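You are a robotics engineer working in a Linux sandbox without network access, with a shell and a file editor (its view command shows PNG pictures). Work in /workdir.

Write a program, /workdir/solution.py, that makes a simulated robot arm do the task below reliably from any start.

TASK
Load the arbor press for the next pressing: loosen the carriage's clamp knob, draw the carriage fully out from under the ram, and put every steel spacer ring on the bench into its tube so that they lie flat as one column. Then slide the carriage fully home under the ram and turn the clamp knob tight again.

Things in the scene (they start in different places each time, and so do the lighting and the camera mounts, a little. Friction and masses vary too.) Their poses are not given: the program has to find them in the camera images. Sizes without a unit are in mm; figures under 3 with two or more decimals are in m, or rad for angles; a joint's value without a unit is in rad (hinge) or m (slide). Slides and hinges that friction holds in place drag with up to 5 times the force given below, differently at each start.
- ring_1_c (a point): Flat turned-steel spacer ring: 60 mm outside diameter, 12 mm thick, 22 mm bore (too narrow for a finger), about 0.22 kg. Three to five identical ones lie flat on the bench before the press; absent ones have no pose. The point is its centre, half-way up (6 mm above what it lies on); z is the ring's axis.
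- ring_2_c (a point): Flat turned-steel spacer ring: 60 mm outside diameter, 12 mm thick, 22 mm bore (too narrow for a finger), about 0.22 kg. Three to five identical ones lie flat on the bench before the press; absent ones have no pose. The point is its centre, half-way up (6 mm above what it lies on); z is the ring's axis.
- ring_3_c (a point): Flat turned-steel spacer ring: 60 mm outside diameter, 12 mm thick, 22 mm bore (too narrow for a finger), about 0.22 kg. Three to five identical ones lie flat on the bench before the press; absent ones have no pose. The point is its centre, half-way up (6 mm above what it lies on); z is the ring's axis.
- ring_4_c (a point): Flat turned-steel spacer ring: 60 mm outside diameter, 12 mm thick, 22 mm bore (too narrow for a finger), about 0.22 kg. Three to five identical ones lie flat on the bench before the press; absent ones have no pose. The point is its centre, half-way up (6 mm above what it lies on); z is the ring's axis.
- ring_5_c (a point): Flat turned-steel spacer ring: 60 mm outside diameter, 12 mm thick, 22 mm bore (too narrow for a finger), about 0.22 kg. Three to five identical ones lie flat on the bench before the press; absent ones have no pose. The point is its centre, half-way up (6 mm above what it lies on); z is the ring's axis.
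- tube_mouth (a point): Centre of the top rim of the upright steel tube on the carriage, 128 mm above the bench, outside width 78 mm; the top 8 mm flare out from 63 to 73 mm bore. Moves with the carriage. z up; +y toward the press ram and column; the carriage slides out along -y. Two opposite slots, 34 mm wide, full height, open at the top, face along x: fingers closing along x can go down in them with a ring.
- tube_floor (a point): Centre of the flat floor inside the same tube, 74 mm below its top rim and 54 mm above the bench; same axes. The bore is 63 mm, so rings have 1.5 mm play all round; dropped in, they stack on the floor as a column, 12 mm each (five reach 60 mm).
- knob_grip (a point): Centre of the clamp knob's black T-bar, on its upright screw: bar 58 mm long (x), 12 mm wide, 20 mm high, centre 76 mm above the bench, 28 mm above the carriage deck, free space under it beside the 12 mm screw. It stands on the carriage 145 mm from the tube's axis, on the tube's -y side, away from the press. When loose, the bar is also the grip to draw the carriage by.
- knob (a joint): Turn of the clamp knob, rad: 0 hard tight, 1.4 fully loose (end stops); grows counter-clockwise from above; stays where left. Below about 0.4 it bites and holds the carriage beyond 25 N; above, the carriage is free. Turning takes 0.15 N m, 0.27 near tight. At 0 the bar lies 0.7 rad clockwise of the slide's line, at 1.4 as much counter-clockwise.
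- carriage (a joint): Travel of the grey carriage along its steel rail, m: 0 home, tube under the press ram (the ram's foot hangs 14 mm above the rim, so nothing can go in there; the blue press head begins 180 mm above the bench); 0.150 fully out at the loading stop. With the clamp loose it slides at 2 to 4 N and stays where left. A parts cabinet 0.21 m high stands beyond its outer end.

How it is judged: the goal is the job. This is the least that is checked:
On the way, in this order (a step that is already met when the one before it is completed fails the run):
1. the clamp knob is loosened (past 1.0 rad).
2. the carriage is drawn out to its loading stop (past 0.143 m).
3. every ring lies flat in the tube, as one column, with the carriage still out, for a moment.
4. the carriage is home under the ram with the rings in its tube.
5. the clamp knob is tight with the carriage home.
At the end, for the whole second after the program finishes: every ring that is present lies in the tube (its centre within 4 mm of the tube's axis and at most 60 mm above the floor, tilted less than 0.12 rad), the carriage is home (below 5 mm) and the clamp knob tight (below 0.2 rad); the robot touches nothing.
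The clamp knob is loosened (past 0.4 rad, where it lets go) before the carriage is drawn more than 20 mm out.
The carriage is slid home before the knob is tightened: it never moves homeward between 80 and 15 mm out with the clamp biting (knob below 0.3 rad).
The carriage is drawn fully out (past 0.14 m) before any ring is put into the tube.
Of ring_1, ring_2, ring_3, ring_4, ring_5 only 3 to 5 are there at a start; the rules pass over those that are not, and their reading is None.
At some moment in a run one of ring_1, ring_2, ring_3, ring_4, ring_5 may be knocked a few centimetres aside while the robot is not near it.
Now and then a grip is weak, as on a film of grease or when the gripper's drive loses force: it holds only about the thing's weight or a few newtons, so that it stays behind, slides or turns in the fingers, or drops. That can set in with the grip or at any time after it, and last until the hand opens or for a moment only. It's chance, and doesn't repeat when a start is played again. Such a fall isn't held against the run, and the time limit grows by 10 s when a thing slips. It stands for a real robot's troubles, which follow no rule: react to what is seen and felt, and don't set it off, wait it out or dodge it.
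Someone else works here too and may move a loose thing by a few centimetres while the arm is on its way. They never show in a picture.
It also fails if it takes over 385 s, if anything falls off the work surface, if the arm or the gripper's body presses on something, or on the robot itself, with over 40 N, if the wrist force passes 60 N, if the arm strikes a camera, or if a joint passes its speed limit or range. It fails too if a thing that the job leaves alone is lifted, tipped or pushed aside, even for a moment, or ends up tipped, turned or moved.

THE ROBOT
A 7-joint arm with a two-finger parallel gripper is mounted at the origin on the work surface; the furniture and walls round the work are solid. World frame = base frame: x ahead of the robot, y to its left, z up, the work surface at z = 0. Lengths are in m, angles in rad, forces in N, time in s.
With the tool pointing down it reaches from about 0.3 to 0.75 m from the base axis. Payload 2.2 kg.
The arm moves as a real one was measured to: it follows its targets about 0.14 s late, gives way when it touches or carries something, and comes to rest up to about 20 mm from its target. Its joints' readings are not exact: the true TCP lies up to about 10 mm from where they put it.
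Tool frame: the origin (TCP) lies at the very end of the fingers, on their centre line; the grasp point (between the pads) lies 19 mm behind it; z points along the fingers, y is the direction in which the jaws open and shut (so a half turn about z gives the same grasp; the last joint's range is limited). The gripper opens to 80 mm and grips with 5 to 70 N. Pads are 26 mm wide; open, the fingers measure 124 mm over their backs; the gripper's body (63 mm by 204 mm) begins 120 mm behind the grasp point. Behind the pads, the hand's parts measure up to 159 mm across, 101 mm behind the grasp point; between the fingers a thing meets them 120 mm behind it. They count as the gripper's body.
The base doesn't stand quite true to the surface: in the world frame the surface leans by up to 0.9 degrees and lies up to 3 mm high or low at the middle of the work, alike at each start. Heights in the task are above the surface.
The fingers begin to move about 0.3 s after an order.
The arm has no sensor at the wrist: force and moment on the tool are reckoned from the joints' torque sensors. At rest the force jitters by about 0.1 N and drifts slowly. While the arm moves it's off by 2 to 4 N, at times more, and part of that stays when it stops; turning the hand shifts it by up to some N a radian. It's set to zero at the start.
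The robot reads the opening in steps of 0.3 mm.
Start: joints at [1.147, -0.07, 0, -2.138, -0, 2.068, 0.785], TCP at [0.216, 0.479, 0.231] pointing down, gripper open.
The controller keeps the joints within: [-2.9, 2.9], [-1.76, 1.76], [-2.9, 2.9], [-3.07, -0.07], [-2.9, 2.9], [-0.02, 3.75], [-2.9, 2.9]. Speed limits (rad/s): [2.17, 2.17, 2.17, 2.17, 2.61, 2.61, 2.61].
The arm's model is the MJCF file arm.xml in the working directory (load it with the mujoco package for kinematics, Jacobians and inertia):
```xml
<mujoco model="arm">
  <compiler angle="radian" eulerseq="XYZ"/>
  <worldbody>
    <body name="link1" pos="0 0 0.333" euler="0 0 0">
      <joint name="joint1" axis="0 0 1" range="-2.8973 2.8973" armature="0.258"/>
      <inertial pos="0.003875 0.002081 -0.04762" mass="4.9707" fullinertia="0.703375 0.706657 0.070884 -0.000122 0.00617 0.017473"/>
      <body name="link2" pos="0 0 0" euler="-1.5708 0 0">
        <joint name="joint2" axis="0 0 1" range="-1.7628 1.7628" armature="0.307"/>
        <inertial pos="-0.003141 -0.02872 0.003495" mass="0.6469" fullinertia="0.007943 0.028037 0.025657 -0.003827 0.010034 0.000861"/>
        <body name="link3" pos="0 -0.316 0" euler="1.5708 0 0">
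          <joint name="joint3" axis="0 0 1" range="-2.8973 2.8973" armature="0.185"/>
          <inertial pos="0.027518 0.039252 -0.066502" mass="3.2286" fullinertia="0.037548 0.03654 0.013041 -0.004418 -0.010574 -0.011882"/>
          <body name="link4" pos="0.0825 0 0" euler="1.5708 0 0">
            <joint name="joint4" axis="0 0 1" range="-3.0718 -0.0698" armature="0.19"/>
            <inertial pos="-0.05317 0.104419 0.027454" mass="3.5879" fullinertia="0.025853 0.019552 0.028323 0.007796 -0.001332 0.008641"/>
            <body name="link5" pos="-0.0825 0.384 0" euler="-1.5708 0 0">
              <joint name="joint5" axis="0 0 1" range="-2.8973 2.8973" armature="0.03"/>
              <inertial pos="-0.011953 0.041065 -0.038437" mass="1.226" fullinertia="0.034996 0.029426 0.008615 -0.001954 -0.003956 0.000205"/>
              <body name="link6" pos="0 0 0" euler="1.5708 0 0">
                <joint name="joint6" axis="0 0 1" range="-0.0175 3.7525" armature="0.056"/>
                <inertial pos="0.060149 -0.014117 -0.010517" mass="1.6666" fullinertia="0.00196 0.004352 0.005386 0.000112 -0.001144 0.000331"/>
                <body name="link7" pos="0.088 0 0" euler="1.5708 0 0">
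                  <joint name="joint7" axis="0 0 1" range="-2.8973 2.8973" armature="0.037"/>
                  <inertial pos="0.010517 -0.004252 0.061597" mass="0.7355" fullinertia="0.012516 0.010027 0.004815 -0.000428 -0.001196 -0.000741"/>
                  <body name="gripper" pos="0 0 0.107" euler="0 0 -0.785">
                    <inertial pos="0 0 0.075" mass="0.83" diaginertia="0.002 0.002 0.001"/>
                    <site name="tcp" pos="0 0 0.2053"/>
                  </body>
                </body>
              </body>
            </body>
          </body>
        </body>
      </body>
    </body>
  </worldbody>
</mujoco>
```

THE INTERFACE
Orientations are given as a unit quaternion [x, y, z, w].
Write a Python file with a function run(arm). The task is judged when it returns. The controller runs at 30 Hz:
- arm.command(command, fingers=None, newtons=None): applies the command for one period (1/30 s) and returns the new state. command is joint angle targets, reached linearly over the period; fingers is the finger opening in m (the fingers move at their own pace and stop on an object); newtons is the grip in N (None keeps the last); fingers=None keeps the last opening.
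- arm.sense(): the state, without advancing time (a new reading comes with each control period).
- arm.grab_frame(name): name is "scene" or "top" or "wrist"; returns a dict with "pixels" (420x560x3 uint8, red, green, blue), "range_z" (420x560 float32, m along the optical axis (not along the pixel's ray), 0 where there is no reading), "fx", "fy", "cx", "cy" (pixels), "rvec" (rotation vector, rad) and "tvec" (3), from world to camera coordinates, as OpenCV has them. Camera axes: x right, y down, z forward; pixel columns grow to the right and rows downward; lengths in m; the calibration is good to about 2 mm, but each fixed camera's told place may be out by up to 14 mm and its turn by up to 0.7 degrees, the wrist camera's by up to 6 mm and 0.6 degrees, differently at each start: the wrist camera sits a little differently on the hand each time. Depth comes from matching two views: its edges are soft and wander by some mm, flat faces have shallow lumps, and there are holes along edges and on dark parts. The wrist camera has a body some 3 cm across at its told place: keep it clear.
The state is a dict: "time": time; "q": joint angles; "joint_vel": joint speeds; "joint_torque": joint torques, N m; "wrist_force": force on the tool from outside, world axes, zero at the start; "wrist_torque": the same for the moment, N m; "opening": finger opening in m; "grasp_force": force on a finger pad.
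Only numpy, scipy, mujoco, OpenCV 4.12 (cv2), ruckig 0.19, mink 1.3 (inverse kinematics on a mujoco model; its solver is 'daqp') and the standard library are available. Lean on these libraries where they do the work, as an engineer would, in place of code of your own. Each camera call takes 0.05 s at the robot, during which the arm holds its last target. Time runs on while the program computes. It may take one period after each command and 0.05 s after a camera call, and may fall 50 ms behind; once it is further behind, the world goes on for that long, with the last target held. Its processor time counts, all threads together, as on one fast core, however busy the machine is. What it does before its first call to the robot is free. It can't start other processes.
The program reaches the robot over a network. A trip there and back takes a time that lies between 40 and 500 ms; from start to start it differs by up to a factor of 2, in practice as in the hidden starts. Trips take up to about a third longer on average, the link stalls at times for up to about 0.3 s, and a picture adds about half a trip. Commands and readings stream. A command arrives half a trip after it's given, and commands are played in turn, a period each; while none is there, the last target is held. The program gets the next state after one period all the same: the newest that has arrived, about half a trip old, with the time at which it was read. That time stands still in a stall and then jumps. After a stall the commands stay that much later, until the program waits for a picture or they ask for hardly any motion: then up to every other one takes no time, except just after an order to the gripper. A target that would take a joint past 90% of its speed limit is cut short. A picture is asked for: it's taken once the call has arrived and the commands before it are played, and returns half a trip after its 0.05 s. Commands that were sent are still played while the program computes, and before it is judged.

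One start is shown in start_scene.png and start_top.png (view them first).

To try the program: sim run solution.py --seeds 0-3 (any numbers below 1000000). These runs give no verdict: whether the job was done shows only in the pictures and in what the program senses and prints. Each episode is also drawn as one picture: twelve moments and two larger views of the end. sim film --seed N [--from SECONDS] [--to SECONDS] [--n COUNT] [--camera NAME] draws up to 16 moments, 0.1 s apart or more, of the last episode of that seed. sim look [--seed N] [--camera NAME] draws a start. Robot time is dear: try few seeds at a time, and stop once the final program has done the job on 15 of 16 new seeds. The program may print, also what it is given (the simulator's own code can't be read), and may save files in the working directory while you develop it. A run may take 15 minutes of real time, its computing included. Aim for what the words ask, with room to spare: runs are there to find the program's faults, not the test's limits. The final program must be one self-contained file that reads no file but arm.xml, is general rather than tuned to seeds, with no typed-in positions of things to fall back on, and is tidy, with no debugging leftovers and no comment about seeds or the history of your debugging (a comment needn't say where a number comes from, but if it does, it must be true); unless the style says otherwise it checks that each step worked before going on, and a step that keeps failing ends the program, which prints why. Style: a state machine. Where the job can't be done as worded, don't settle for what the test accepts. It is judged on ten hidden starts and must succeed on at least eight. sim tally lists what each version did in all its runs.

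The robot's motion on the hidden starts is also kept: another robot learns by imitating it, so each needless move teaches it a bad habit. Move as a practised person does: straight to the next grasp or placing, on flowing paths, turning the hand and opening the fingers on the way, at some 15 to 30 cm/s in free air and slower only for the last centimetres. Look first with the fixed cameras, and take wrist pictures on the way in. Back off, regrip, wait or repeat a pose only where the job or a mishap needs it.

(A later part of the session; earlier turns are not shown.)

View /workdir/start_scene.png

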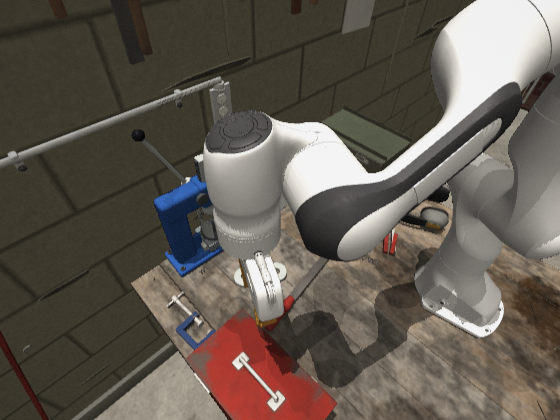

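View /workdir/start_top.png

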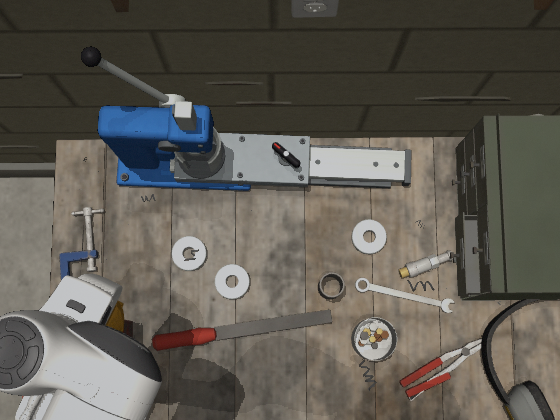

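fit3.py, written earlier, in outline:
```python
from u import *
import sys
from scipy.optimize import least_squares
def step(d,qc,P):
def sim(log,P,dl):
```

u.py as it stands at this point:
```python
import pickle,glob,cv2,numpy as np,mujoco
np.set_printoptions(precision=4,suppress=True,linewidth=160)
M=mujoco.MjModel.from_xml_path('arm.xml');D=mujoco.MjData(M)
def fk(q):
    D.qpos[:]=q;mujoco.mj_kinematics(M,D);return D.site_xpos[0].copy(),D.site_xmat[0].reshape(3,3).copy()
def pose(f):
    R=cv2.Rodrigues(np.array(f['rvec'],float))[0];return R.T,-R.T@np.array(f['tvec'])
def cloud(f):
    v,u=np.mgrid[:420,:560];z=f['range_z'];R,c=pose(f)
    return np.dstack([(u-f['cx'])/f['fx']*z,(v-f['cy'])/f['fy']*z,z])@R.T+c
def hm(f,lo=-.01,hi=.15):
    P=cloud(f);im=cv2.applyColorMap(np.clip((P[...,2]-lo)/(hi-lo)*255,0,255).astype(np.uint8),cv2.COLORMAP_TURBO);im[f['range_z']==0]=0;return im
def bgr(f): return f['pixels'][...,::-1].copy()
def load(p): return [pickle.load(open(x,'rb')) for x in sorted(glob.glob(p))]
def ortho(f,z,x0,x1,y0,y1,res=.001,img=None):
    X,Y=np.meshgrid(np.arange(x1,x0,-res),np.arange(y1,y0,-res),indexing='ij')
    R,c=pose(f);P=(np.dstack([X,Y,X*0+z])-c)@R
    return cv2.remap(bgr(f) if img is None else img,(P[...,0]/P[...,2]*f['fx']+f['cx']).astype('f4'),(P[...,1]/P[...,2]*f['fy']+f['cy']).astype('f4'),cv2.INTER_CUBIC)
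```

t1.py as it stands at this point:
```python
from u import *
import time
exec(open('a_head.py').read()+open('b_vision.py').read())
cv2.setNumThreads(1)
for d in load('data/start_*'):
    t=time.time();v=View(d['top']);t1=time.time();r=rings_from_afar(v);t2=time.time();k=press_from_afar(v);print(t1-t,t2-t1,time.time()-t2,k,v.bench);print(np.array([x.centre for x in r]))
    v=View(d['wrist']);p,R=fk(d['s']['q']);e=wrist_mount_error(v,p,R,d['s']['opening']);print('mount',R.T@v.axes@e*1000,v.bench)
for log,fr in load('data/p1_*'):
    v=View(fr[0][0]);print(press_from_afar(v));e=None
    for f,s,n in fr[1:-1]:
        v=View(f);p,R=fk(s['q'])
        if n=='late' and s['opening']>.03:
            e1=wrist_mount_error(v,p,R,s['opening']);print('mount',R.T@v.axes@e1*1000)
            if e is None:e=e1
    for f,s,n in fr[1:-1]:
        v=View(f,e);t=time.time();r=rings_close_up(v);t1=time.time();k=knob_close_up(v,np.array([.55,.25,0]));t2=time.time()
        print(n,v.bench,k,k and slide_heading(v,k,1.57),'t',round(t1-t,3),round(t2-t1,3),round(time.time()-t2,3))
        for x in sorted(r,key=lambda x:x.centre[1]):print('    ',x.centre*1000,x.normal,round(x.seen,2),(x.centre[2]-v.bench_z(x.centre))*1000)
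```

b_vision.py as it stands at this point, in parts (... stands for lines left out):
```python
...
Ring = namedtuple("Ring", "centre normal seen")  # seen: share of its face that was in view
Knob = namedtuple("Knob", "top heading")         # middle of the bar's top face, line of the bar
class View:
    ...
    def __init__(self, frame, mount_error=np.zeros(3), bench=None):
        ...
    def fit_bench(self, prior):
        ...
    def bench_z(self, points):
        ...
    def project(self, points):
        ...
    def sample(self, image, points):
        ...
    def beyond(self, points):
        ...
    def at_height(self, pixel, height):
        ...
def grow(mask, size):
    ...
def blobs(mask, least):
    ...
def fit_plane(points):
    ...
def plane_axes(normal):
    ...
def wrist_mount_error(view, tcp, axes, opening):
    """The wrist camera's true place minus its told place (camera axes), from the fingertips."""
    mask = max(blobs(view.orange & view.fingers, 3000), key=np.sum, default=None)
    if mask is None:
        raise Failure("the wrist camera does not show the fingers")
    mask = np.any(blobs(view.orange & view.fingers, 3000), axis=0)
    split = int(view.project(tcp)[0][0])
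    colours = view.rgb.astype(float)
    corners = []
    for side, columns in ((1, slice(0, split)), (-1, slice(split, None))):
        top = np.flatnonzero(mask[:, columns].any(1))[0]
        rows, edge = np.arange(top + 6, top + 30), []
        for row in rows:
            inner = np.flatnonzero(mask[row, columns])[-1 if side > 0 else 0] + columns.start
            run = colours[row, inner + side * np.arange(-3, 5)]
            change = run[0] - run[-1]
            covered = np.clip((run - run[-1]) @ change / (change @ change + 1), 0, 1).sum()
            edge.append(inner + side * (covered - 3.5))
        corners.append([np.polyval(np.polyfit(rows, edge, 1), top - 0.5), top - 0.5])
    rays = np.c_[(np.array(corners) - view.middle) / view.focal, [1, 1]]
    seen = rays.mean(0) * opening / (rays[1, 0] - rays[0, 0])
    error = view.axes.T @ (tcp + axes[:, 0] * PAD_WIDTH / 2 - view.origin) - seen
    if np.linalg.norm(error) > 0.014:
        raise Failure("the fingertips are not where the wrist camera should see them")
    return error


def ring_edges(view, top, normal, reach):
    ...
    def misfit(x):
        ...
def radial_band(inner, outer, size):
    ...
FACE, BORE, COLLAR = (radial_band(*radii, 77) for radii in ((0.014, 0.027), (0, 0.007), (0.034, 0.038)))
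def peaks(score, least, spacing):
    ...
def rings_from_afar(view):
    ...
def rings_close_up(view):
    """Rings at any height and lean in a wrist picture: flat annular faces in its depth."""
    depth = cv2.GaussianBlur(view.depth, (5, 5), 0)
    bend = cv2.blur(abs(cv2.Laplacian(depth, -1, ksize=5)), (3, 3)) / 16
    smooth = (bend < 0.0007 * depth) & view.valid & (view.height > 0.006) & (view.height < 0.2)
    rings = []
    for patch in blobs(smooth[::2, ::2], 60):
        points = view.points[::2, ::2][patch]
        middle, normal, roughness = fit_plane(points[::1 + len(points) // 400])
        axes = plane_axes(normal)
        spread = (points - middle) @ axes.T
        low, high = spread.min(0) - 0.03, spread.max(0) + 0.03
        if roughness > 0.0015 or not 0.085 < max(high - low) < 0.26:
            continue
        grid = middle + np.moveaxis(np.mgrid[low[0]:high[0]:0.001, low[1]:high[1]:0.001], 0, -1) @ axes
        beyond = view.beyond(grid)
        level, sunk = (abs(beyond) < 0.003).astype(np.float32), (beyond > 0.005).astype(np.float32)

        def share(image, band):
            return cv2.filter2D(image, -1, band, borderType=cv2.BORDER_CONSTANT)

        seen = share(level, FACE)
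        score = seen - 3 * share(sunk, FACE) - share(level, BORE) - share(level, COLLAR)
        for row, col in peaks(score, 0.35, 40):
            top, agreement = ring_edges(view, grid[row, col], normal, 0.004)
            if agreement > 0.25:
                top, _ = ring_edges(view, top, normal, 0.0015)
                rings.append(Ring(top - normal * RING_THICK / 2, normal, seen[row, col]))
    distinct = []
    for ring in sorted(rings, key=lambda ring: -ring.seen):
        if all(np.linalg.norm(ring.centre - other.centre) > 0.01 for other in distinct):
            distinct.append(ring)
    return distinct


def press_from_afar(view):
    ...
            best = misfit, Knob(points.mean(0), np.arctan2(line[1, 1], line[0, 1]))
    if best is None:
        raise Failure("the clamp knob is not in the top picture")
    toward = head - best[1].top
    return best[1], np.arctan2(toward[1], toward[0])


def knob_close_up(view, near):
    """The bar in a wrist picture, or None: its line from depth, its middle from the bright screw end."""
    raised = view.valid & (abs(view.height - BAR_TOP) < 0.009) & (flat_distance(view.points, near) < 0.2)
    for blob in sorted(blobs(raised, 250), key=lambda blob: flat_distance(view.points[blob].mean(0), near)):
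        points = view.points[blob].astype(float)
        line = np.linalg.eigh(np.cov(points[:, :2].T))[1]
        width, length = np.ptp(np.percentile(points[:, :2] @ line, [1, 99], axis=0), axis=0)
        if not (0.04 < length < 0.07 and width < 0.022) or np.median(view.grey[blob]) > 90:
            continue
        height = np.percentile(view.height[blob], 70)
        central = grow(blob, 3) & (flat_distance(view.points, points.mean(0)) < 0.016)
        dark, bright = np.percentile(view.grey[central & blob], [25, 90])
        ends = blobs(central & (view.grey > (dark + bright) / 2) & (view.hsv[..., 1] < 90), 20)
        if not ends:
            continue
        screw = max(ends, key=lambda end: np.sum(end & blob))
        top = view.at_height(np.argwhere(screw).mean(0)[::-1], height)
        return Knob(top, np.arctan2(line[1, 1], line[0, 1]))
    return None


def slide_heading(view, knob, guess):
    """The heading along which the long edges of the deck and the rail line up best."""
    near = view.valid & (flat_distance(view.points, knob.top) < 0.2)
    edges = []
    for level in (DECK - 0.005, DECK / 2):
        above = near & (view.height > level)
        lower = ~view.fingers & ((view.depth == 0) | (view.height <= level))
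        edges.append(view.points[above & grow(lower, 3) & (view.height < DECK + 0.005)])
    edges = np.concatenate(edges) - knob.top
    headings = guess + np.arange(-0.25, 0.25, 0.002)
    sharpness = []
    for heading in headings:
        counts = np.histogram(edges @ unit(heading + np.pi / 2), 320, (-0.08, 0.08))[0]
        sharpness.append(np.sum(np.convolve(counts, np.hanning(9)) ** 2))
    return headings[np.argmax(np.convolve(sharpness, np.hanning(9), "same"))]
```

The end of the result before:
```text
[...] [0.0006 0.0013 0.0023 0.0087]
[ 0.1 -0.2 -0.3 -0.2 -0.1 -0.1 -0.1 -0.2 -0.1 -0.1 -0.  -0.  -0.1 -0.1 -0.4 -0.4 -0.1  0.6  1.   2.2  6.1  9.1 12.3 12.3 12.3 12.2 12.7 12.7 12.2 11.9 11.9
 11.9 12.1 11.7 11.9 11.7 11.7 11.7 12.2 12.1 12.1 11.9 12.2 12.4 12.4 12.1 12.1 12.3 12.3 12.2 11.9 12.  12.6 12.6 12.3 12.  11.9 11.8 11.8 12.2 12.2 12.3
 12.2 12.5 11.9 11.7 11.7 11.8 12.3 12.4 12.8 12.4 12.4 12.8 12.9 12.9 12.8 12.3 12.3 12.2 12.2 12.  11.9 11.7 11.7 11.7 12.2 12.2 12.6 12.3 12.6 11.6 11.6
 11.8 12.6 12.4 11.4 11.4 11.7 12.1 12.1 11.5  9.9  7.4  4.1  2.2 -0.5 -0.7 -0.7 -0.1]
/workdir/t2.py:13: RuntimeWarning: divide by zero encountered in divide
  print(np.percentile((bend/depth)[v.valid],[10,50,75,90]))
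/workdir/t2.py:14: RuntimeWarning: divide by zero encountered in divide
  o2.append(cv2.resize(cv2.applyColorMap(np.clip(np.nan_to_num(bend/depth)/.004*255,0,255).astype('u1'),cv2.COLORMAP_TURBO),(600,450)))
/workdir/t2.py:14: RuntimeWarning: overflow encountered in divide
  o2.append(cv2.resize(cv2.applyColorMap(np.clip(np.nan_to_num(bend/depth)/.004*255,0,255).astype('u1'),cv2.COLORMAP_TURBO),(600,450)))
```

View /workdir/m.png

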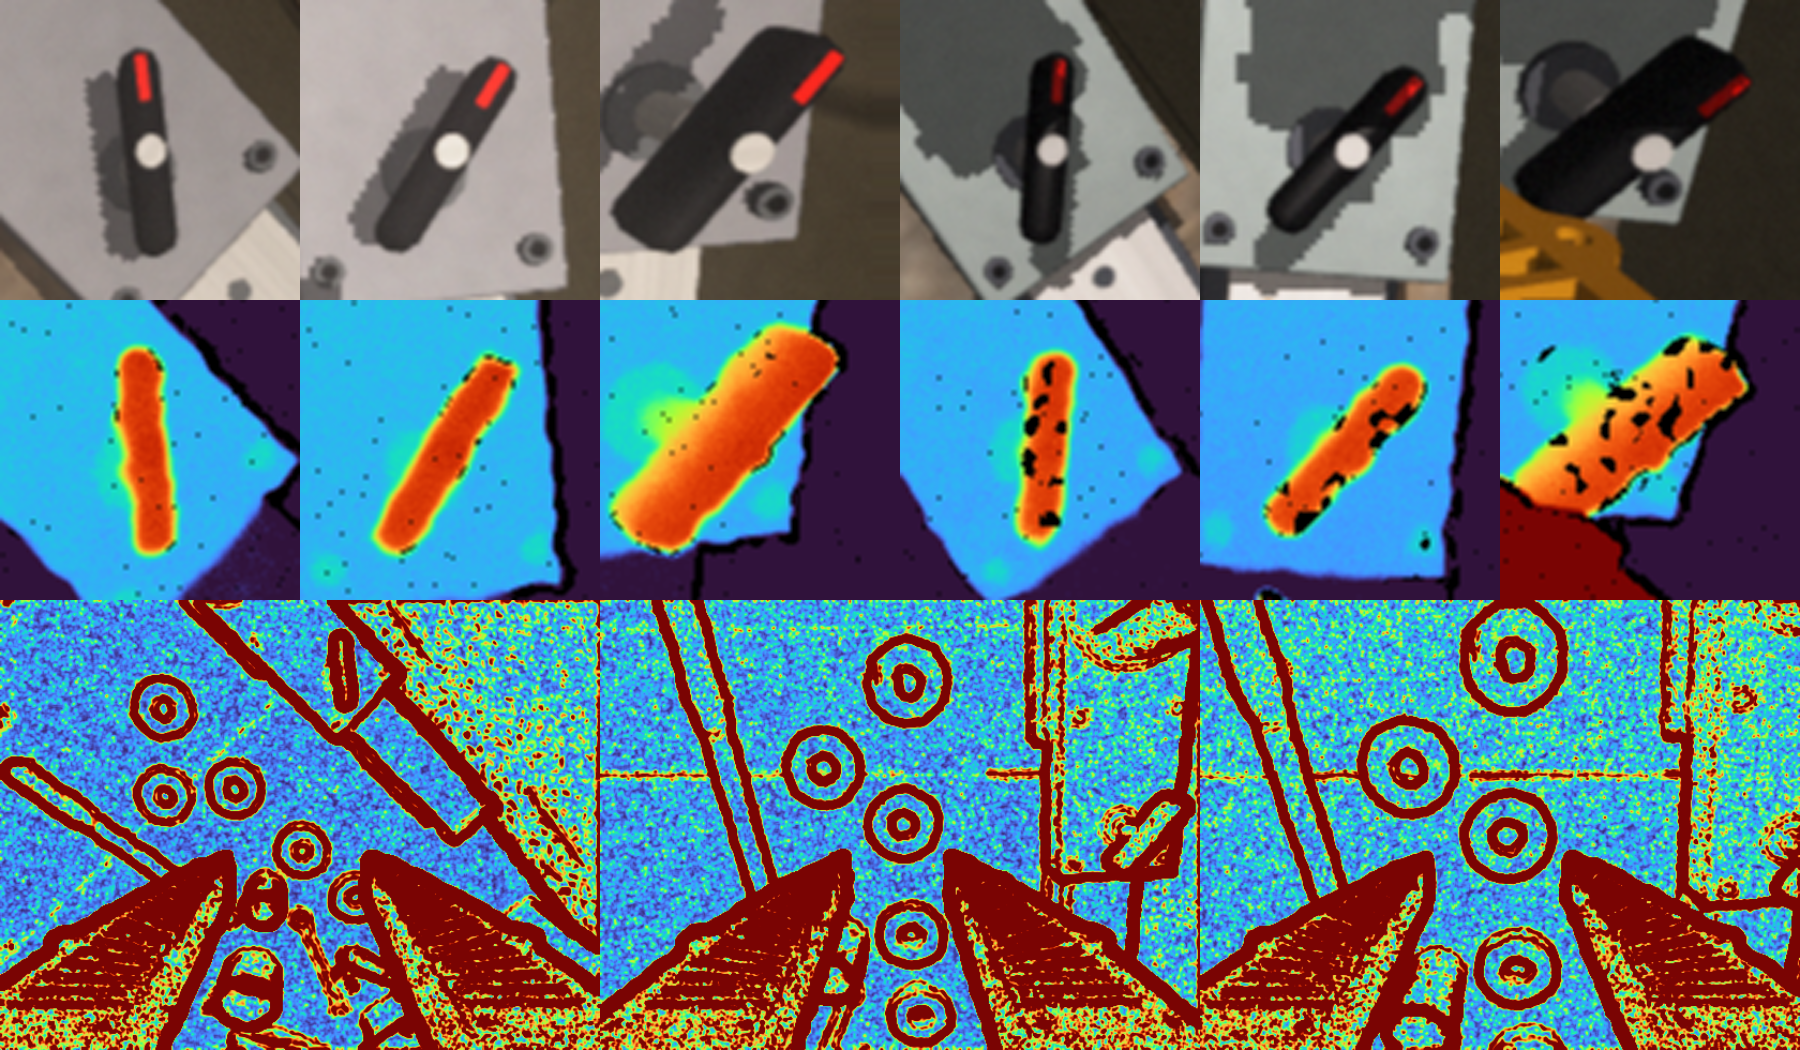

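```bash
cd /workdir; python - <<'E'
s=open('b_vision.py').read()
s=s.replace("bend < 0.0007 * depth","bend < 0.0035 * depth")
a=s.index("def knob_close_up");b=s.index("def slide_heading")
s=s[:a]+'''def knob_close_up(view, near):
    """The bar in a wrist picture, or None: its bright screw end, and the red stripe on one arm."""
    close = flat_distance(view.points, near) < 0.2
    raised = view.valid & close & (abs(view.height - BAR_TOP) < 0.007)
    hue, saturation = view.hsv[..., 0], view.hsv[..., 1]
    red = ((hue < 8) | (hue > 172)) & (saturation > 130) & (view.hsv[..., 2] > 40) & grow(raised, 9)
    for stripe in sorted(blobs(red, 15), key=np.sum, reverse=True):
        pixel = np.argwhere(stripe).mean(0)[::-1]
        apart = flat_distance(view.points, view.at_height(pixel, BAR_TOP))
        bar = raised & (apart < 0.03)
        if bar.sum() < 80:
            continue
        dark, bright = np.percentile(view.grey[bar], [25, 93])
        ends = blobs(bar & (apart > 0.01) & (view.grey > (dark + bright) / 2) & (saturation < 90), 30)
        if not ends:
            continue
        screw = max(ends, key=np.sum)
        height = np.percentile(view.height[screw], 70)
        top = view.at_height(np.argwhere(screw).mean(0)[::-1], height)
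        arm = view.at_height(pixel, height) - top
        if 0.014 < np.linalg.norm(arm) < 0.026:
            return Knob(top, np.arctan2(arm[1], arm[0]))
    return None


'''+s[b:]
s=s.replace('''    mask = max(blobs(view.orange & view.fingers, 3000), key=np.sum, default=None)
    if mask is None:
        raise Failure("the wrist camera does not show the fingers")
    mask = np.any(blobs(view.orange & view.fingers, 3000), axis=0)
''','''    fingers = blobs(view.orange & view.fingers, 3000)
    if len(fingers) != 2:
        return None
    mask = fingers[0] | fingers[1]
''').replace('''    if np.linalg.norm(error) > 0.014:
        raise Failure("the fingertips are not where the wrist camera should see them")
    return error
''','''    return error if np.linalg.norm(error) < 0.012 else None
''')
open('b_vision.py','w').write(s)
E
python t1.py | tail -n +29 | sed 's/np.float64//g' | grep -v '^early' | awk '!/^ /||NR%1==0' | head -150
cat > c_motion.py <<'E'
# ---------------------------------------------------------------------------- moving

# One straight piece of a path. The next piece may begin up to `blend` before this one ends.
Leg = namedtuple("Leg", "goal speed blend", defaults=(0.27, 0.05))
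POSE_SCALE = np.array([1, 1, 1, 0.2, 0.4])  # metres of path that a unit of each pose term counts as


def plan(start, legs):
    """Poses, one a period, along jerk-limited legs that overlap so that the corners flow."""
    pieces, begin, previous = [], 0, None
    for leg in legs:
        change = leg.goal - start
        length = np.linalg.norm(change * POSE_SCALE)
        if length < 1e-4:
            continue
        limits, profile = ruckig.InputParameter(1), ruckig.Trajectory(1)
        limits.target_position, limits.max_velocity = [length], [leg.speed]
        limits.max_acceleration, limits.max_jerk = [0.9], [7.0]
        ruckig.Ruckig(1).calculate(limits, profile)
        times = np.minimum(np.arange(0, profile.duration + DT, DT), profile.duration)
        done = np.array([profile.at_time(t)[0][0] for t in times])
        steps = np.diff(done)
        if previous:
            last_steps, blend = previous
            braking = np.argmax(last_steps[::-1] > 0.98 * last_steps.max()) + 1
            within = np.searchsorted(np.cumsum(last_steps[::-1]), blend)
            begin += len(last_steps) - min(braking, within)
        pieces.append((begin, steps[:, None] / length * change))
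        previous, start = (steps, leg.blend), leg.goal
    moves = np.zeros((max((begin + len(piece) for begin, piece in pieces), default=1), 5))
    for begin, piece in pieces:
        moves[begin:begin + len(piece)] += piece
    return start - moves.sum(0) + np.cumsum(moves, axis=0)


class Robot:
    """Makes the soft, sticky arm follow TCP poses.

    The arm acts as springs in its joints and at its flange, with dry friction in every joint.
    Each target is therefore led by the stretch that the expected torques need, and a slow
    integrator takes up what is left. The figures were fitted to recorded motion of this arm.
    """

    JOINT_SPRING = np.diag([40.0, 30, 50, 25, 35, 25, 10])
    JOINT_DAMPER = np.diag([6.0, 6.5, 5, 5.5, 4, 2, 1.2])
    FLANGE_SPRING = np.diag([400.0, 400, 400, 15, 15, 15])
    FLANGE_DAMPER = np.diag([37.0, 37, 37, 2, 2, 2])
    FRICTION = np.array([0.28, 1.3, 0.6, 0.8, 1.0, 0.48, 0.39])
    TORQUE_BIAS = np.array([0.16, 0.78, 0.17, -1.15, 0.0, -0.33, 0.07])
    UNCARRIED_WEIGHT = 4.16
    LATENCY = 13  # periods within which a command shows in the readings

    def __init__(self, arm):
        self.model = mujoco.MjModel.from_xml_path("arm.xml")
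        self.data = mujoco.MjData(self.model)
        self.configuration = mink.Configuration(self.model)
        self.reach = mink.FrameTask("tcp", "site", 1.0, 0.5, lm_damping=1e-3)
        self.upright_elbow = mink.PostureTask(self.model, 0.02 * np.eye(7)[2])
        self.upright_elbow.set_target(np.zeros(7))
        self.arm = arm
        self.state = arm.sense()
        self.q = np.array(self.state["q"])
        self.pose = self.actual()
        self.velocity = np.zeros(7)
        self.sliding = np.zeros(7)
        self.trim = np.zeros(7)
        self.history = deque([self.q] * self.LATENCY, self.LATENCY)
        self.load = np.zeros(6)  # force and moment the tool is meant to exert
        self.stretch = np.zeros(6)
        self.touching = False
        self.order = None, None

    @property
    def force(self):
        return np.asarray(self.state["wrist_force"])

    @property
    def opening(self):
        return self.state["opening"]

    def actual(self):
        """The TCP's pose by the latest readings."""
        tcp, axes = self.tool_frame()
        yaw = np.arctan2(axes[0, 1], -axes[1, 1])
        return pose_at(tcp, wrap(yaw - np.pi / 2) + np.pi / 2, np.arcsin(axes[2, 0]))

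    def tool_frame(self):
        self.data.qpos[:] = self.state["q"]
        mujoco.mj_kinematics(self.model, self.data)
        return self.data.site_xpos[0].copy(), self.data.site_xmat[0].reshape(3, 3).copy()

    def fingers(self, opening, newtons=None):
        """Order the fingers with the next command."""
        self.order = opening, newtons

    def solve(self, pose):
        turn = mink.SO3.from_matrix(tool_axes(pose))
        self.reach.set_target(mink.SE3.from_rotation_and_translation(turn, pose[:3]))
        self.configuration.update(self.q)
        for _ in range(2):
            step = mink.solve_ik(self.configuration, [self.reach, self.upright_elbow], 1.0, "daqp", 1e-8)
            self.configuration.integrate_inplace(step, 1.0)
        return self.configuration.q

    def tracking_error(self):
        """Joint offset from the nearest point of the recently commanded path."""
        path = np.array(self.history)[:-2]
        spans, offsets = np.diff(path, axis=0), self.state["q"] - path[:-1]
        along = np.clip(np.sum(spans * offsets, 1) / (np.sum(spans ** 2, 1) + 1e-12), 0, 1)
        errors = spans * along[:, None] - offsets
        return errors[np.argmin(np.sum(errors ** 2, 1))]

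    def step(self, pose):
        """Command one period toward the pose."""
        q = self.solve(pose) if np.any(pose != self.pose) else self.q
        velocity = (q - self.q) / DT
        self.data.qpos[:] = q
        mujoco.mj_forward(self.model, self.data)
        flange, tool, inertia = np.zeros((6, 7)), np.zeros((6, 7)), np.zeros(7)
        mujoco.mj_jacBody(self.model, self.data, flange[:3], flange[3:], self.model.body("gripper").id)
        mujoco.mj_jacSite(self.model, self.data, tool[:3], tool[3:], 0)
        mujoco.mj_mulM(self.model, self.data, inertia, (velocity - self.velocity) / DT)
        spring = self.JOINT_SPRING + flange.T @ self.FLANGE_SPRING @ flange
        damper = self.JOINT_DAMPER + flange.T @ self.FLANGE_DAMPER @ flange
        self.sliding += (np.sign(velocity) - self.sliding) * np.minimum(abs(velocity) * DT / 0.001, 0.5)
        self.stretch += 0.25 * (self.load - self.stretch)
        self.trim *= 1 - 0.3 * DT
        if not self.touching:
            self.trim = np.clip(self.trim + DT * spring @ self.tracking_error(), -1.5, 1.5)
        torque = (self.FRICTION * self.sliding + damper @ velocity + 0.8 * inertia + self.trim
                  + self.TORQUE_BIAS + self.UNCARRIED_WEIGHT * flange[2] + tool.T @ self.stretch)
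        target = np.clip(q + np.linalg.solve(spring, torque), *self.model.jnt_range.T)
        self.state = self.arm.command(target, *self.order)
        self.pose, self.q, self.velocity, self.order = pose, q, velocity, (None, None)
        self.history.append(q)

    def follow(self, poses, stop=None, finish=None):
        """Run along the poses. If stop() comes true, brake on the path and return False.

        finish is a finger order, given so that the fingers start as the hand arrives.
        """
        for index, pose in enumerate(poses):
            if stop and stop():
                for ahead in np.cumsum([0.85, 0.7, 0.55, 0.4, 0.25, 0.1]):
                    at = np.clip(index - 1 + ahead, 0, len(poses) - 1)
                    self.step(poses[int(at)] + at % 1 * (poses[int(np.ceil(at))] - poses[int(at)]))
                return False
            if finish and index == max(len(poses) - 7, 0):
                self.fingers(*finish)
            self.step(pose)
        return True

    def move(self, *legs, stop=None, finish=None):
        return self.follow(plan(self.pose, legs), stop, finish)

    def wait(self, seconds, until=None):
        """Hold the pose for at most so long; True as soon as until() is."""
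        for _ in range(round(seconds / DT)):
            if until and until():
                return True
            self.step(self.pose)
        return False

    def picture(self, name):
        self.step(self.pose)
        frame = self.arm.grab_frame(name)
        self.state = self.arm.sense()
        self.history.extend([self.q] * self.LATENCY)
        return frame


E
cat > t3.py <<'E'
import fit3,time
from u import *
exec(open('a_head.py').read()+open('c_motion.py').read())
P=np.load('P.npy');m,d=fit3.m,fit3.d
class A:
    def __init__(s,lag,fs):
        m.dof_frictionloss[:]=abs(P[:7])*fs;m.dof_damping[:]=abs(P[15:22]);mujoco.mj_resetData(m,d);d.qpos[:]=[1.147,-.07,0,-2.138,0,2.068,.785];s.c=d.qpos.copy();s.h=[s.st()]*lag;s.tr=[]
    def st(s): return dict(q=d.qpos.copy(),wrist_force=np.zeros(3),opening=.08)
    def sense(s): return s.h[0]
    def command(s,q,f=None,n=None):
        for i in range(8): fit3.step(d,s.c+(q-s.c)*(i+1)/8,P)
        s.tr.append((fk(d.qpos)[0],abs(q-s.c).max()*30));s.c=q;s.h=s.h[1:]+[s.st()];return s.h[0]
    def grab_frame(s,n):
        for i in range(10): s.command(s.c)
for fs in (1,.85,1.2):
  a=A(8,fs);r=Robot(a);print(r.pose)
  p=lambda *x:np.array(x,float)
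  for legs in ([Leg(p(.55,.22,.155,.87,.17))],[Leg(p(.56,.21,.11,.9,.17),.15,.02),Leg(p(.56,.21,.062,.9,.17),.08)],[Leg(p(.56,.21,.15,1.2,.1)),Leg(p(.45,.2,.15,1.5,0)),Leg(p(.4,.2,.075,1.57,0))],[Leg(p(.403,.198,.03,1.57,0),.15),Leg(p(.403,.198,.003,1.57,0),.06)],[Leg(p(.403,.198,.15,1.57,0)),Leg(p(.55,.21,.143,1.57,0))],[Leg(p(.552,.209,.135,1.57,0),.05,.002),Leg(p(.552,.209,.056,1.57,0),.1)]):
    ps=plan(r.pose,legs);a.tr=[];t=time.time();r.follow(ps);t=(time.time()-t)/len(ps);tr=np.array([x[0] for x in a.tr]);e0=tr[-1]-ps[-1,:3];vm=max(x[1] for x in a.tr);r.picture('w')
    dev=np.linalg.norm(tr-ps[:,:3],axis=1).max()
    print(f'{len(ps)/30:.2f}s v {np.linalg.norm(np.diff(ps[:,:3],axis=0),axis=1).max()*30:.2f} dev {dev*1000:.1f} end',e0*1000,(r.actual()-ps[-1])*1000,round(vm,2),round(t,4))
E
python t3.py
```

```text
(Knob(top=array([0.5426, 0.2835, 0.0884]), heading=(0.9602473130825698)), (1.6438179640365345))
mount [1.7556 4.6328 0.8776]
mount [ 2.3698  4.6257 -0.8984]
mount [1.8215 4.7318 0.6731]
mount [1.745  4.6527 0.905 ]
mount [1.8198 4.6987 0.6681]
     [421.1043  67.0966   8.1904] [ 0.0046 -0.0215  0.9998] 0.68 5.897196487029109
     [410.4565 157.0735   9.9955] [ 0.0049 -0.0094  0.9999] 1.0 6.1702198208024415
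     [401.7533 263.4238  11.7755] [ 0.0043 -0.0125  0.9999] 1.0 6.151918103530484
     [335.8494 309.7937  12.787 ] [-0.0015 -0.025   0.9997] 1.0 6.1800292162870445
     [403.5826 374.9742  13.7706] [ 0.0139 -0.0088  0.9999] 1.0 6.295878192183596
late [-0.0029  0.0166  0.0025] Knob(top=array([0.5579, 0.274 , 0.0923]), heading=(1.0073341379059084)) 1.6780000000000004 t 0.093 0.015 0.019
     [421.3638  67.1987   8.4683] [-0.0191 -0.0171  0.9997] 0.68 6.120397375076019
     [410.3829 157.1368  10.0015] [ 0.0055 -0.0146  0.9999] 1.0 6.129465775023046
     [401.7732 263.326   11.8679] [ 0.0066 -0.0194  0.9998] 1.0 6.20905288559985
     [335.827  309.7794  12.6553] [-0.0147 -0.0153  0.9998] 1.0 6.031772386262076
     [403.6115 374.905   13.6455] [ 0.0059 -0.0159  0.9999] 1.0 6.141176437647694
     [411.1864 155.7037  10.7368] [-0.0065  0.0058  1.    ] 0.46 6.580390553158238
     [402.3921 261.975   11.9245] [ 0.0011 -0.0165  0.9999] 1.0 6.26113588055651
     [336.3961 308.4275  12.5806] [ 0.0024 -0.0125  0.9999] 1.0 6.23269691347814
     [404.2104 373.8146  13.5079] [ 0.0042 -0.0174  0.9998] 1.0 6.263231074447869
late [-0.0005  0.014   0.0022] Knob(top=array([0.5584, 0.2729, 0.0925]), heading=(1.0121455492413134)) 1.6700000000000004 t 0.063 0.015 0.019
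     [410.6975 155.9706  10.3524] [-0.0025 -0.0108  0.9999] 0.49 6.207478525504182
     [402.3309 261.9194  11.8574] [-0.0082 -0.0105  0.9999] 1.0 6.222931061443435
     [336.3206 308.4246  12.5223] [ 0.0049 -0.0113  0.9999] 1.0 6.200960966191672
     [404.1802 373.6881  13.4456] [ 0.0009 -0.0128  0.9999] 0.99 6.24540273370483
     [420.905   67.2611   8.4575] [ 0.0021 -0.02    0.9998] 1.0 6.111278087038832
     [410.3546 157.0564   9.8997] [-0.0029 -0.012   0.9999] 1.0 6.129075165323523
     [401.7907 263.2441  11.6698] [ 0.0042 -0.0158  0.9999] 1.0 6.226237227869843
     [335.9562 309.5083  12.6101] [ 0.0052 -0.0133  0.9999] 1.0 6.253044058385016
     [403.7267 374.8962  13.4633] [ 0.0035 -0.0167  0.9999] 0.99 6.293380703524323
late [-0.0032  0.0156  0.0026] Knob(top=array([0.5579, 0.2739, 0.0918]), heading=(0.9997119718532597)) 1.6760000000000004 t 0.075 0.015 0.019
     [420.8574  67.2147   8.4238] [-0.0005 -0.0182  0.9998] 1.0 6.139772443093249
     [410.305  157.1169   9.9107] [-0.0041 -0.0101  0.9999] 1.0 6.188826481997981
     [401.7436 263.2268  11.704 ] [ 0.0017 -0.02    0.9998] 1.0 6.297365374173003
     [335.902  309.5751  12.5938] [ 0.0031 -0.0089  1.    ] 1.0 6.252534652443226
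     [403.6222 374.947   13.4707] [ 0.0033 -0.0172  0.9998] 0.99 6.325158434352486
     [410.4188 156.9614  10.0085] [ 0.0013 -0.0185  0.9998] 1.0 6.220756886592453
     [401.8888 263.2381  11.7312] [ 0.0005 -0.016   0.9999] 1.0 6.264350608961887
     [336.1368 309.346   12.6314] [ 0.0015 -0.0134  0.9999] 1.0 6.235564072250159
     [403.8504 374.7369  13.447 ] [ 0.0051 -0.0188  0.9998] 0.99 6.253866142236269
late [-0.0031  0.0157  0.0026] None None t 0.055 0.007 0.0
     [410.3931 156.905    9.9777] [ 0.0024 -0.0135  0.9999] 1.0 6.225100772419352
     [401.8751 263.1743  11.6599] [ 0.0048 -0.0156  0.9999] 1.0 6.215492396406346
     [336.0802 309.3449  12.6151] [ 0.0034 -0.0143  0.9999] 1.0 6.241617316445286
     [403.842  374.6472  13.4469] [ 0.0059 -0.0195  0.9998] 0.99 6.261944518233902
     [410.3152 155.9667  10.1161] [-0.0006 -0.0131  0.9999] 1.0 6.205557921326929
     [401.8278 261.8485  11.55  ] [ 0.0044 -0.0188  0.9998] 1.0 6.344502863495184
     [336.5844 308.0233  12.0996] [-0.0009 -0.005   1.    ] 0.4 6.2148186559418415
late [-0.0019  0.0124  0.0027] None None t 0.049 0.006 0.0
     [410.2714 155.8575  10.1835] [ 0.0029 -0.0131  0.9999] 1.0 6.28917645371623
     [401.8565 261.8038  11.613 ] [ 0.0078 -0.0176  0.9998] 1.0 6.39105669767584
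     [421.6277  66.4854   8.8754] [ 0.0021 -0.0133  0.9999] 0.68 6.256110797769373
     [410.7777 155.7949  10.1906] [ 0.0021 -0.0155  0.9999] 1.0 6.184420970085258
     [402.3348 261.7909  11.8244] [-0.0003 -0.0197  0.9998] 1.0 6.182825610441331
     [336.5122 308.1173  12.7005] [ 0.0018 -0.0154  0.9999] 1.0 6.196266290418105
     [404.0056 373.8161  13.8344] [ 0.0071 -0.028   0.9996] 0.6 6.489530110089544
late [-0.0025  0.0152  0.0027] None None t 0.089 0.006 0.0
     [421.5488  66.1075   8.7912] [-0.0035 -0.0132  0.9999] 0.72 6.178250282382828
     [410.7081 155.755   10.2006] [ 0.0014 -0.0156  0.9999] 1.0 6.193862959201646
     [402.3919 261.7846  11.878 ] [ 0.0046 -0.0178  0.9998] 1.0 6.234115102801885
     [336.5051 308.1587  12.6948] [ 0.0052 -0.0155  0.9999] 1.0 6.1781062519737135
     [403.8226 374.1393  13.6872] [ 0.007  -0.0231  0.9997] 0.61 6.334355017987434
(Knob(top=array([0.5523, 0.2229, 0.1042]), heading=(0.8376892893117728)), (1.5090965533758056))
mount [ 3.4535 -0.6378 -1.2535]
mount [ 4.2227 -0.71   -3.4144]
mount [ 3.5113 -0.5686 -1.3766]
mount [ 3.2998 -0.6167 -0.7517]
mount [ 2.606  -0.3068  1.2194]
     [424.3383  75.0532   9.9013] [ 0.0115 -0.0114  0.9999] 0.82 5.710784564839625
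     [404.7919 169.5521  11.5065] [-0.0107  0.002   0.9999] 1.0 6.084584195776554
     [405.8437 261.1023  12.7978] [-0.0035 -0.017   0.9998] 1.0 6.099172952595242
     [346.8845 312.373   13.3419] [-0.004  -0.0124  0.9999] 1.0 6.177867200653657
     [398.3268 377.4049  14.3702] [-0.0028 -0.0158  0.9999] 0.98 6.086754474494386
late [0.0039 0.0138 0.0015] Knob(top=array([0.5473, 0.2271, 0.0933]), heading=(0.8190693738309328)) 1.4960000000000002 t 0.1 0.014 0.019
     [424.3638  75.0575   9.8511] [ 0.001  -0.0187  0.9998] 0.84 5.708209779367563
     [404.7107 169.5603  11.4357] [-0.0075 -0.002   1.    ] 1.0 6.064211179450773
     [405.9067 261.192   12.8014] [-0.0034 -0.0165  0.9999] 1.0 6.160198746123718
     [346.8718 312.372   13.4202] [-0.0023 -0.0112  0.9999] 1.0 6.301054783635659
     [398.3757 377.304   14.5389] [ 0.0017 -0.0102  0.9999] 0.97 6.323718628457526
     [421.9728 159.9467  11.2287] [-0.0096 -0.0178  0.9998] 0.5 6.161725241031279
     [406.1593 261.0385  12.7659] [-0.0068 -0.0163  0.9998] 1.0 6.116015779065489
     [347.1246 312.2539  13.269 ] [-0.0049 -0.0135  0.9999] 1.0 6.1056259058904185
     [398.75   377.1283  14.6809] [-0.0032 -0.0188  0.9998] 0.98 6.152545354369833
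late [0.0052 0.0165 0.0002] Knob(top=array([0.5476, 0.2265, 0.0933]), heading=(0.8270919854418733)) 1.4960000000000002 t 0.062 0.014 0.019
     [421.5982 160.1474  10.8811] [-0.0035 -0.0348  0.9994] 0.53 5.878650621093046
     [406.1183 261.1151  12.7766] [-0.0076 -0.0169  0.9998] 1.0 6.184928313277472
     [347.0119 312.3509  13.1797] [-0.0091 -0.0162  0.9998] 1.0 6.0474722705204655
     [398.8249 377.1896  14.6879] [-0.0032 -0.0181  0.9998] 0.98 6.214577883040624
     [422.6922  75.4874   9.258 ] [-0.001  -0.021   0.9998] 1.0 5.951299590548087
     [419.8552 161.2804  10.9992] [-0.0019 -0.0205  0.9998] 1.0 6.141040221574697
     [404.4373 261.5777  12.7987] [-0.0043 -0.0163  0.9999] 1.0 6.1771259525660716
     [345.448  312.8995  13.5729] [ 0.0007 -0.0155  0.9999] 1.0 6.262097823381915
     [397.0614 377.7516  14.938 ] [ 0.0015 -0.0168  0.9999] 0.98 6.230329254503985
late [0.004  0.0182 0.0002] Knob(top=array([0.5458, 0.2273, 0.0932]), heading=(0.8092198034317147)) 1.4940000000000002 t 0.06 0.014 0.018
     [422.8301  75.5379   9.3282] [-0.0082 -0.0169  0.9998] 1.0 6.037351365443998
     [419.8817 161.3228  11.0544] [ 0.0036 -0.0223  0.9997] 1.0 6.211261902825108
     [404.4904 261.6873  12.8049] [-0.0036 -0.0151  0.9999] 1.0 6.19382888549152
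     [345.4307 312.9628  13.4596] [ 0.0003 -0.0183  0.9998] 1.0 6.1517870668225845
     [397.1402 377.773   14.9644] [ 0.0001 -0.0172  0.9999] 0.97 6.2662916140053655
     [422.6773  74.7376   9.4347] [-0.007  -0.0073  0.9999] 0.51 6.2008289100980125
     [419.6254 161.0836  10.8392] [-0.0006 -0.0198  0.9998] 1.0 6.026625132583876
     [404.254  261.3911  12.6725] [-0.0023 -0.0198  0.9998] 1.0 6.0747834629826905
     [345.4051 312.6051  13.4457] [-0.0031 -0.0204  0.9998] 1.0 6.147631150084503
     [397.0034 377.3885  14.887 ] [-0.0048 -0.0178  0.9998] 0.97 6.181446032246685
late [0.004  0.0184 0.0001] None None t 0.057 0.006 0.0
     [419.5398 160.883   10.8385] [-0.0018 -0.0172  0.9999] 1.0 6.090238271640835
     [404.1569 261.2462  12.7435] [-0.0029 -0.016   0.9999] 1.0 6.206785696709691
     [345.3052 312.5498  13.4475] [-0.0011 -0.0171  0.9999] 1.0 6.202505466198773
     [396.8957 377.3909  14.8212] [-0.0029 -0.0217  0.9998] 0.98 6.172038106987333
     [420.6203 159.4246  11.3865] [-0.0042 -0.0167  0.9999] 1.0 6.162088118495612
     [405.3065 259.887   12.934 ] [-0.0065 -0.0179  0.9998] 1.0 6.308872249035882
late [0.0053 0.015  0.0006] None None t 0.057 0.006 0.0
     [420.759  159.5955  11.4692] [-0.0081 -0.0131  0.9999] 1.0 6.219624889799725
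     [405.4314 259.9932  13.0108] [-0.0036 -0.0166  0.9999] 1.0 6.3342338134079625
     [424.1072  73.4767  10.3514] [-0.006  -0.0117  0.9999] 0.78 6.167517561031613
     [421.2864 159.0654  11.2723] [-0.0044 -0.011   0.9999] 1.0 6.140704649608202
     [405.9576 259.4739  12.4474] [-0.0035 -0.012   0.9999] 1.0 6.250912832091846
     [346.9971 310.8208  12.701 ] [-0.0066 -0.0103  0.9999] 1.0 6.1595285736515315
     [398.5962 375.8167  13.7763] [ 0.0017 -0.0158  0.9999] 0.61 6.305260605460441
late [0.0039 0.011  0.0017] None None t 0.089 0.006 0.0
     [424.2374  73.5178  10.2485] [-0.0097 -0.0094  0.9999] 0.8 6.051369741126984
     [421.288  159.1268  11.3287] [-0.006  -0.0131  0.9999] 1.0 6.203645556394105
     [405.8999 259.5106  12.4053] [-0.0062 -0.0119  0.9999] 1.0 6.238896705887245
     [346.8329 310.8112  12.7288] [-0.0095 -0.0135  0.9999] 1.0 6.230575874845376
     [398.4333 375.6542  13.7296] [-0.0008 -0.0156  0.9999] 0.62 6.317751522984139
[ 0.2159  0.4786  0.2311  1.147  -0.    ]
2.07s v 0.26 dev 3.6 end [ 1.5629 -0.8886 -1.1785] [ 1.3548 -0.3649 -1.1782  0.3257 -1.3208] 0.62 0.0006
1.17s v 0.15 dev 3.5 end [-0.8845  0.2508 -1.3155] [-0.8331  0.258  -1.2936 -0.3929 -0.8426] 0.43 0.0006
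1.80s v 0.23 dev 6.2 end [-2.277  -0.8107 -3.0837] [-2.2577 -0.8008 -3.0775 -2.2962  0.3146] 0.98 0.0006
0.97s v 0.15 dev 3.9 end [-0.3079 -0.9855 -1.578 ] [ 0.6432 -0.5199 -1.0437 -1.2637  0.7541] 0.72 0.0006
1.60s v 0.27 dev 7.5 end [ 2.4808  0.3592 -4.0017] [ 2.3625  0.3143 -4.0368 -0.5411 -1.3899] 1.26 0.0006
1.27s v 0.10 dev 4.6 end [-1.3384 -0.4352 -2.4246] [-1.2942 -0.4185 -2.4115 -0.2145 -0.2478] 0.52 0.0006
[ 0.2159  0.4786  0.2311  1.147  -0.    ]
2.07s v 0.26 dev 4.7 end [ 3.4024 -1.7348 -1.6241] [ 3.1525 -1.1019 -1.6239 -0.0264 -0.2388] 0.62 0.0006
1.17s v 0.15 dev 3.7 end [-1.1392  0.1083 -2.3537] [-1.1013  0.1187 -2.3367  0.1632 -0.2983] 0.43 0.0006
1.80s v 0.23 dev 6.5 end [-2.1311 -0.7572 -4.4667] [-2.1279 -0.7555 -4.4656  0.6723 -0.5991] 0.98 0.0006
0.97s v 0.15 dev 5.0 end [ 0.6082 -1.0093 -2.3455] [ 1.7635 -0.4449 -1.6973 -0.0768  0.3425] 0.72 0.0006
1.60s v 0.27 dev 8.1 end [ 3.2723  0.147  -4.4325] [ 3.1953  0.1176 -4.4553  0.6756 -3.5012] 1.26 0.0006
1.27s v 0.10 dev 5.4 end [-1.4096 -0.9081 -3.5013] [-1.3937 -0.9021 -3.4966  1.057  -1.3573] 0.52 0.0006
[ 0.2159  0.4786  0.2311  1.147  -0.    ]
2.07s v 0.26 dev 4.0 end [-0.9306  0.2499 -0.5629] [-1.0896  0.6464 -0.5625  0.8714 -2.7555] 0.62 0.0006
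1.17s v 0.15 dev 5.1 end [-0.5267  0.4328 -0.0022] [-0.4615  0.4422  0.0256 -1.0997 -1.5824] 0.43 0.0006
1.80s v 0.23 dev 6.5 end [-2.324  -0.965  -1.2454] [-2.2678 -0.9419 -1.2284 -6.0778  1.1869] 0.98 0.0006
0.97s v 0.15 dev 4.3 end [-1.054  -0.9103 -0.4243] [-0.7101 -0.7433 -0.2311 -2.2071  0.1701] 0.73 0.0009
1.60s v 0.27 dev 7.1 end [ 1.4795  0.2595 -3.4324] [ 1.297   0.1903 -3.4869 -1.4934 -0.3009] 1.26 0.0007
1.27s v 0.10 dev 3.7 end [-1.1844 -0.0502 -0.9751] [-1.0821 -0.0133 -0.9448 -1.1067 -0.1819] 0.51 0.0006
```

```bash
cd /workdir; python - <<'E'
s=open('c_motion.py').read()
a=s.index("    def step(self");b=s.index("    def follow")
s=s[:a]+'''    def step(self, pose):
        """Command one period. The target trails the pose by a period, to know its speed and acceleration."""
        model, data = self.model, self.data
        q = self.solve(pose) if np.any(pose != self.pose) else self.q
        velocity = (q - self.q) / DT
        data.qpos[:], data.qvel[:] = self.q, (velocity + self.velocity) / 2
        mujoco.mj_forward(model, data)
        data.qacc[:] = (velocity - self.velocity) / DT
        flange, tool, inertial = np.zeros((6, 7)), np.zeros((6, 7)), np.zeros(7)
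        mujoco.mj_jacBody(model, data, flange[:3], flange[3:], model.body("gripper").id)
        mujoco.mj_jacSite(model, data, tool[:3], tool[3:], 0)
        mujoco.mj_mulM(model, data, inertial, data.qacc)
        spring = self.JOINT_SPRING + flange.T @ self.FLANGE_SPRING @ flange
        damper = self.JOINT_DAMPER + flange.T @ self.FLANGE_DAMPER @ flange
        self.sliding += (np.sign(velocity) - self.sliding) * np.minimum(abs(velocity) / 0.015, 0.7)
        self.stretch += 0.25 * (self.load - self.stretch)
        self.trim *= 1 - 0.3 * DT
        if not self.touching:
            self.trim = np.clip(self.trim + DT * spring @ self.tracking_error(), -1.5, 1.5)
        torque = (inertial + data.qfrc_bias + damper @ data.qvel + self.FRICTION * self.sliding + self.trim
                  + self.TORQUE_BIAS + self.UNCARRIED_WEIGHT * flange[2] + tool.T @ self.stretch)
        target = np.clip(self.q + np.linalg.solve(spring, torque), *model.jnt_range.T)
        self.state = self.arm.command(target, *self.order)
        self.pose, self.q, self.velocity, self.order = pose, q, velocity, (None, None)
        self.history.append(q)

'''+s[b:]
s=s.replace('''        self.data = mujoco''','''        self.model.opt.gravity[:] = 0  # the arm's own controller carries its weight
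        self.data = mujoco''').replace("[6.0, 6.5, 5, 5.5, 4, 2, 1.2]","[6.6, 6.8, 5.1, 5.8, 4.1, 2, 1.2]")
s=s.replace('''        self.step(self.pose)
        frame''','''        self.wait(2 * DT)
        frame''')
open('c_motion.py','w').write(s)
E
python t3.py
```

```text
[ 0.2159  0.4786  0.2311  1.147  -0.    ]
2.07s v 0.26 dev 8.4 end [-0.6153  0.4064  0.185 ] [-0.5222  0.3305  0.114   0.0968 -0.3989] 0.63 0.0006
1.17s v 0.15 dev 4.7 end [-0.075   0.1426  0.4054] [-0.0724  0.139   0.3476 -0.1156 -0.0791] 0.43 0.0006
1.80s v 0.23 dev 7.1 end [-0.0159 -0.0946  0.8359] [-0.0338 -0.0775  0.6123 -0.9871  0.2665] 1.02 0.0006
0.97s v 0.15 dev 4.8 end [-0.3157 -0.2389  0.3674] [-0.2825 -0.2224  0.3668 -0.4675  0.104 ] 0.67 0.0006
1.60s v 0.27 dev 8.5 end [-0.4185 -0.0548  0.2575] [-0.3379 -0.0515  0.0509 -0.2303  0.2274] 1.38 0.0006
1.27s v 0.10 dev 3.4 end [-0.0361  0.0515  0.5855] [-0.0327  0.05    0.4791 -0.3008  0.0738] 0.62 0.0006
[ 0.2159  0.4786  0.2311  1.147  -0.    ]
2.07s v 0.26 dev 8.0 end [ 1.2017 -0.5426 -0.2277] [ 1.2868 -0.6787 -0.2409 -0.6288  0.8417] 0.64 0.0006
1.17s v 0.15 dev 3.6 end [-0.2766  0.0667 -0.6352] [-0.2867  0.0757 -0.7657  0.4314  0.4421] 0.43 0.0006
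1.80s v 0.23 dev 6.7 end [ 0.0463  0.0524 -0.5589] [-0.0366  0.0233 -0.9401  1.828  -0.5755] 1.02 0.0006
0.97s v 0.15 dev 3.8 end [ 0.3769 -0.3007 -0.4684] [ 0.7128 -0.1358 -0.5348  0.8567 -0.3024] 0.67 0.0006
1.60s v 0.27 dev 7.9 end [ 0.2974 -0.1813 -0.1202] [ 0.4558 -0.2071 -0.1779  0.6585 -1.3182] 1.38 0.0006
1.27s v 0.10 dev 2.5 end [-0.0903 -0.3335 -0.5867] [-0.1183 -0.3469 -0.8139  0.85   -0.6658] 0.62 0.0006
[ 0.2159  0.4786  0.2311  1.147  -0.    ]
2.07s v 0.26 dev 11.0 end [-3.0428  1.6416  0.7477] [-2.8798  1.6727  0.6133  1.0431 -1.9568] 0.63 0.0006
1.17s v 0.15 dev 6.3 end [0.227  0.1813 1.5337] [ 0.1825  0.1485  1.4581 -0.7744 -0.8473] 0.44 0.0006
1.80s v 0.23 dev 8.7 end [-0.0323 -0.3282  2.6027] [ 0.0053 -0.3049  2.4929 -4.5782  0.9985] 1.02 0.0006
0.97s v 0.15 dev 6.3 end [-0.4609  0.102   1.4341] [-0.4397  0.1104  1.4401 -1.5391  0.3173] 0.68 0.0006
1.60s v 0.27 dev 10.3 end [-1.7147 -0.0844  0.556 ] [-1.7115 -0.0835  0.2232 -1.2304  1.5245] 1.38 0.0006
1.27s v 0.10 dev 4.5 end [0.27   0.476  2.0067] [ 0.2586  0.4583  1.8889 -1.3564  0.3866] 0.62 0.0006
```

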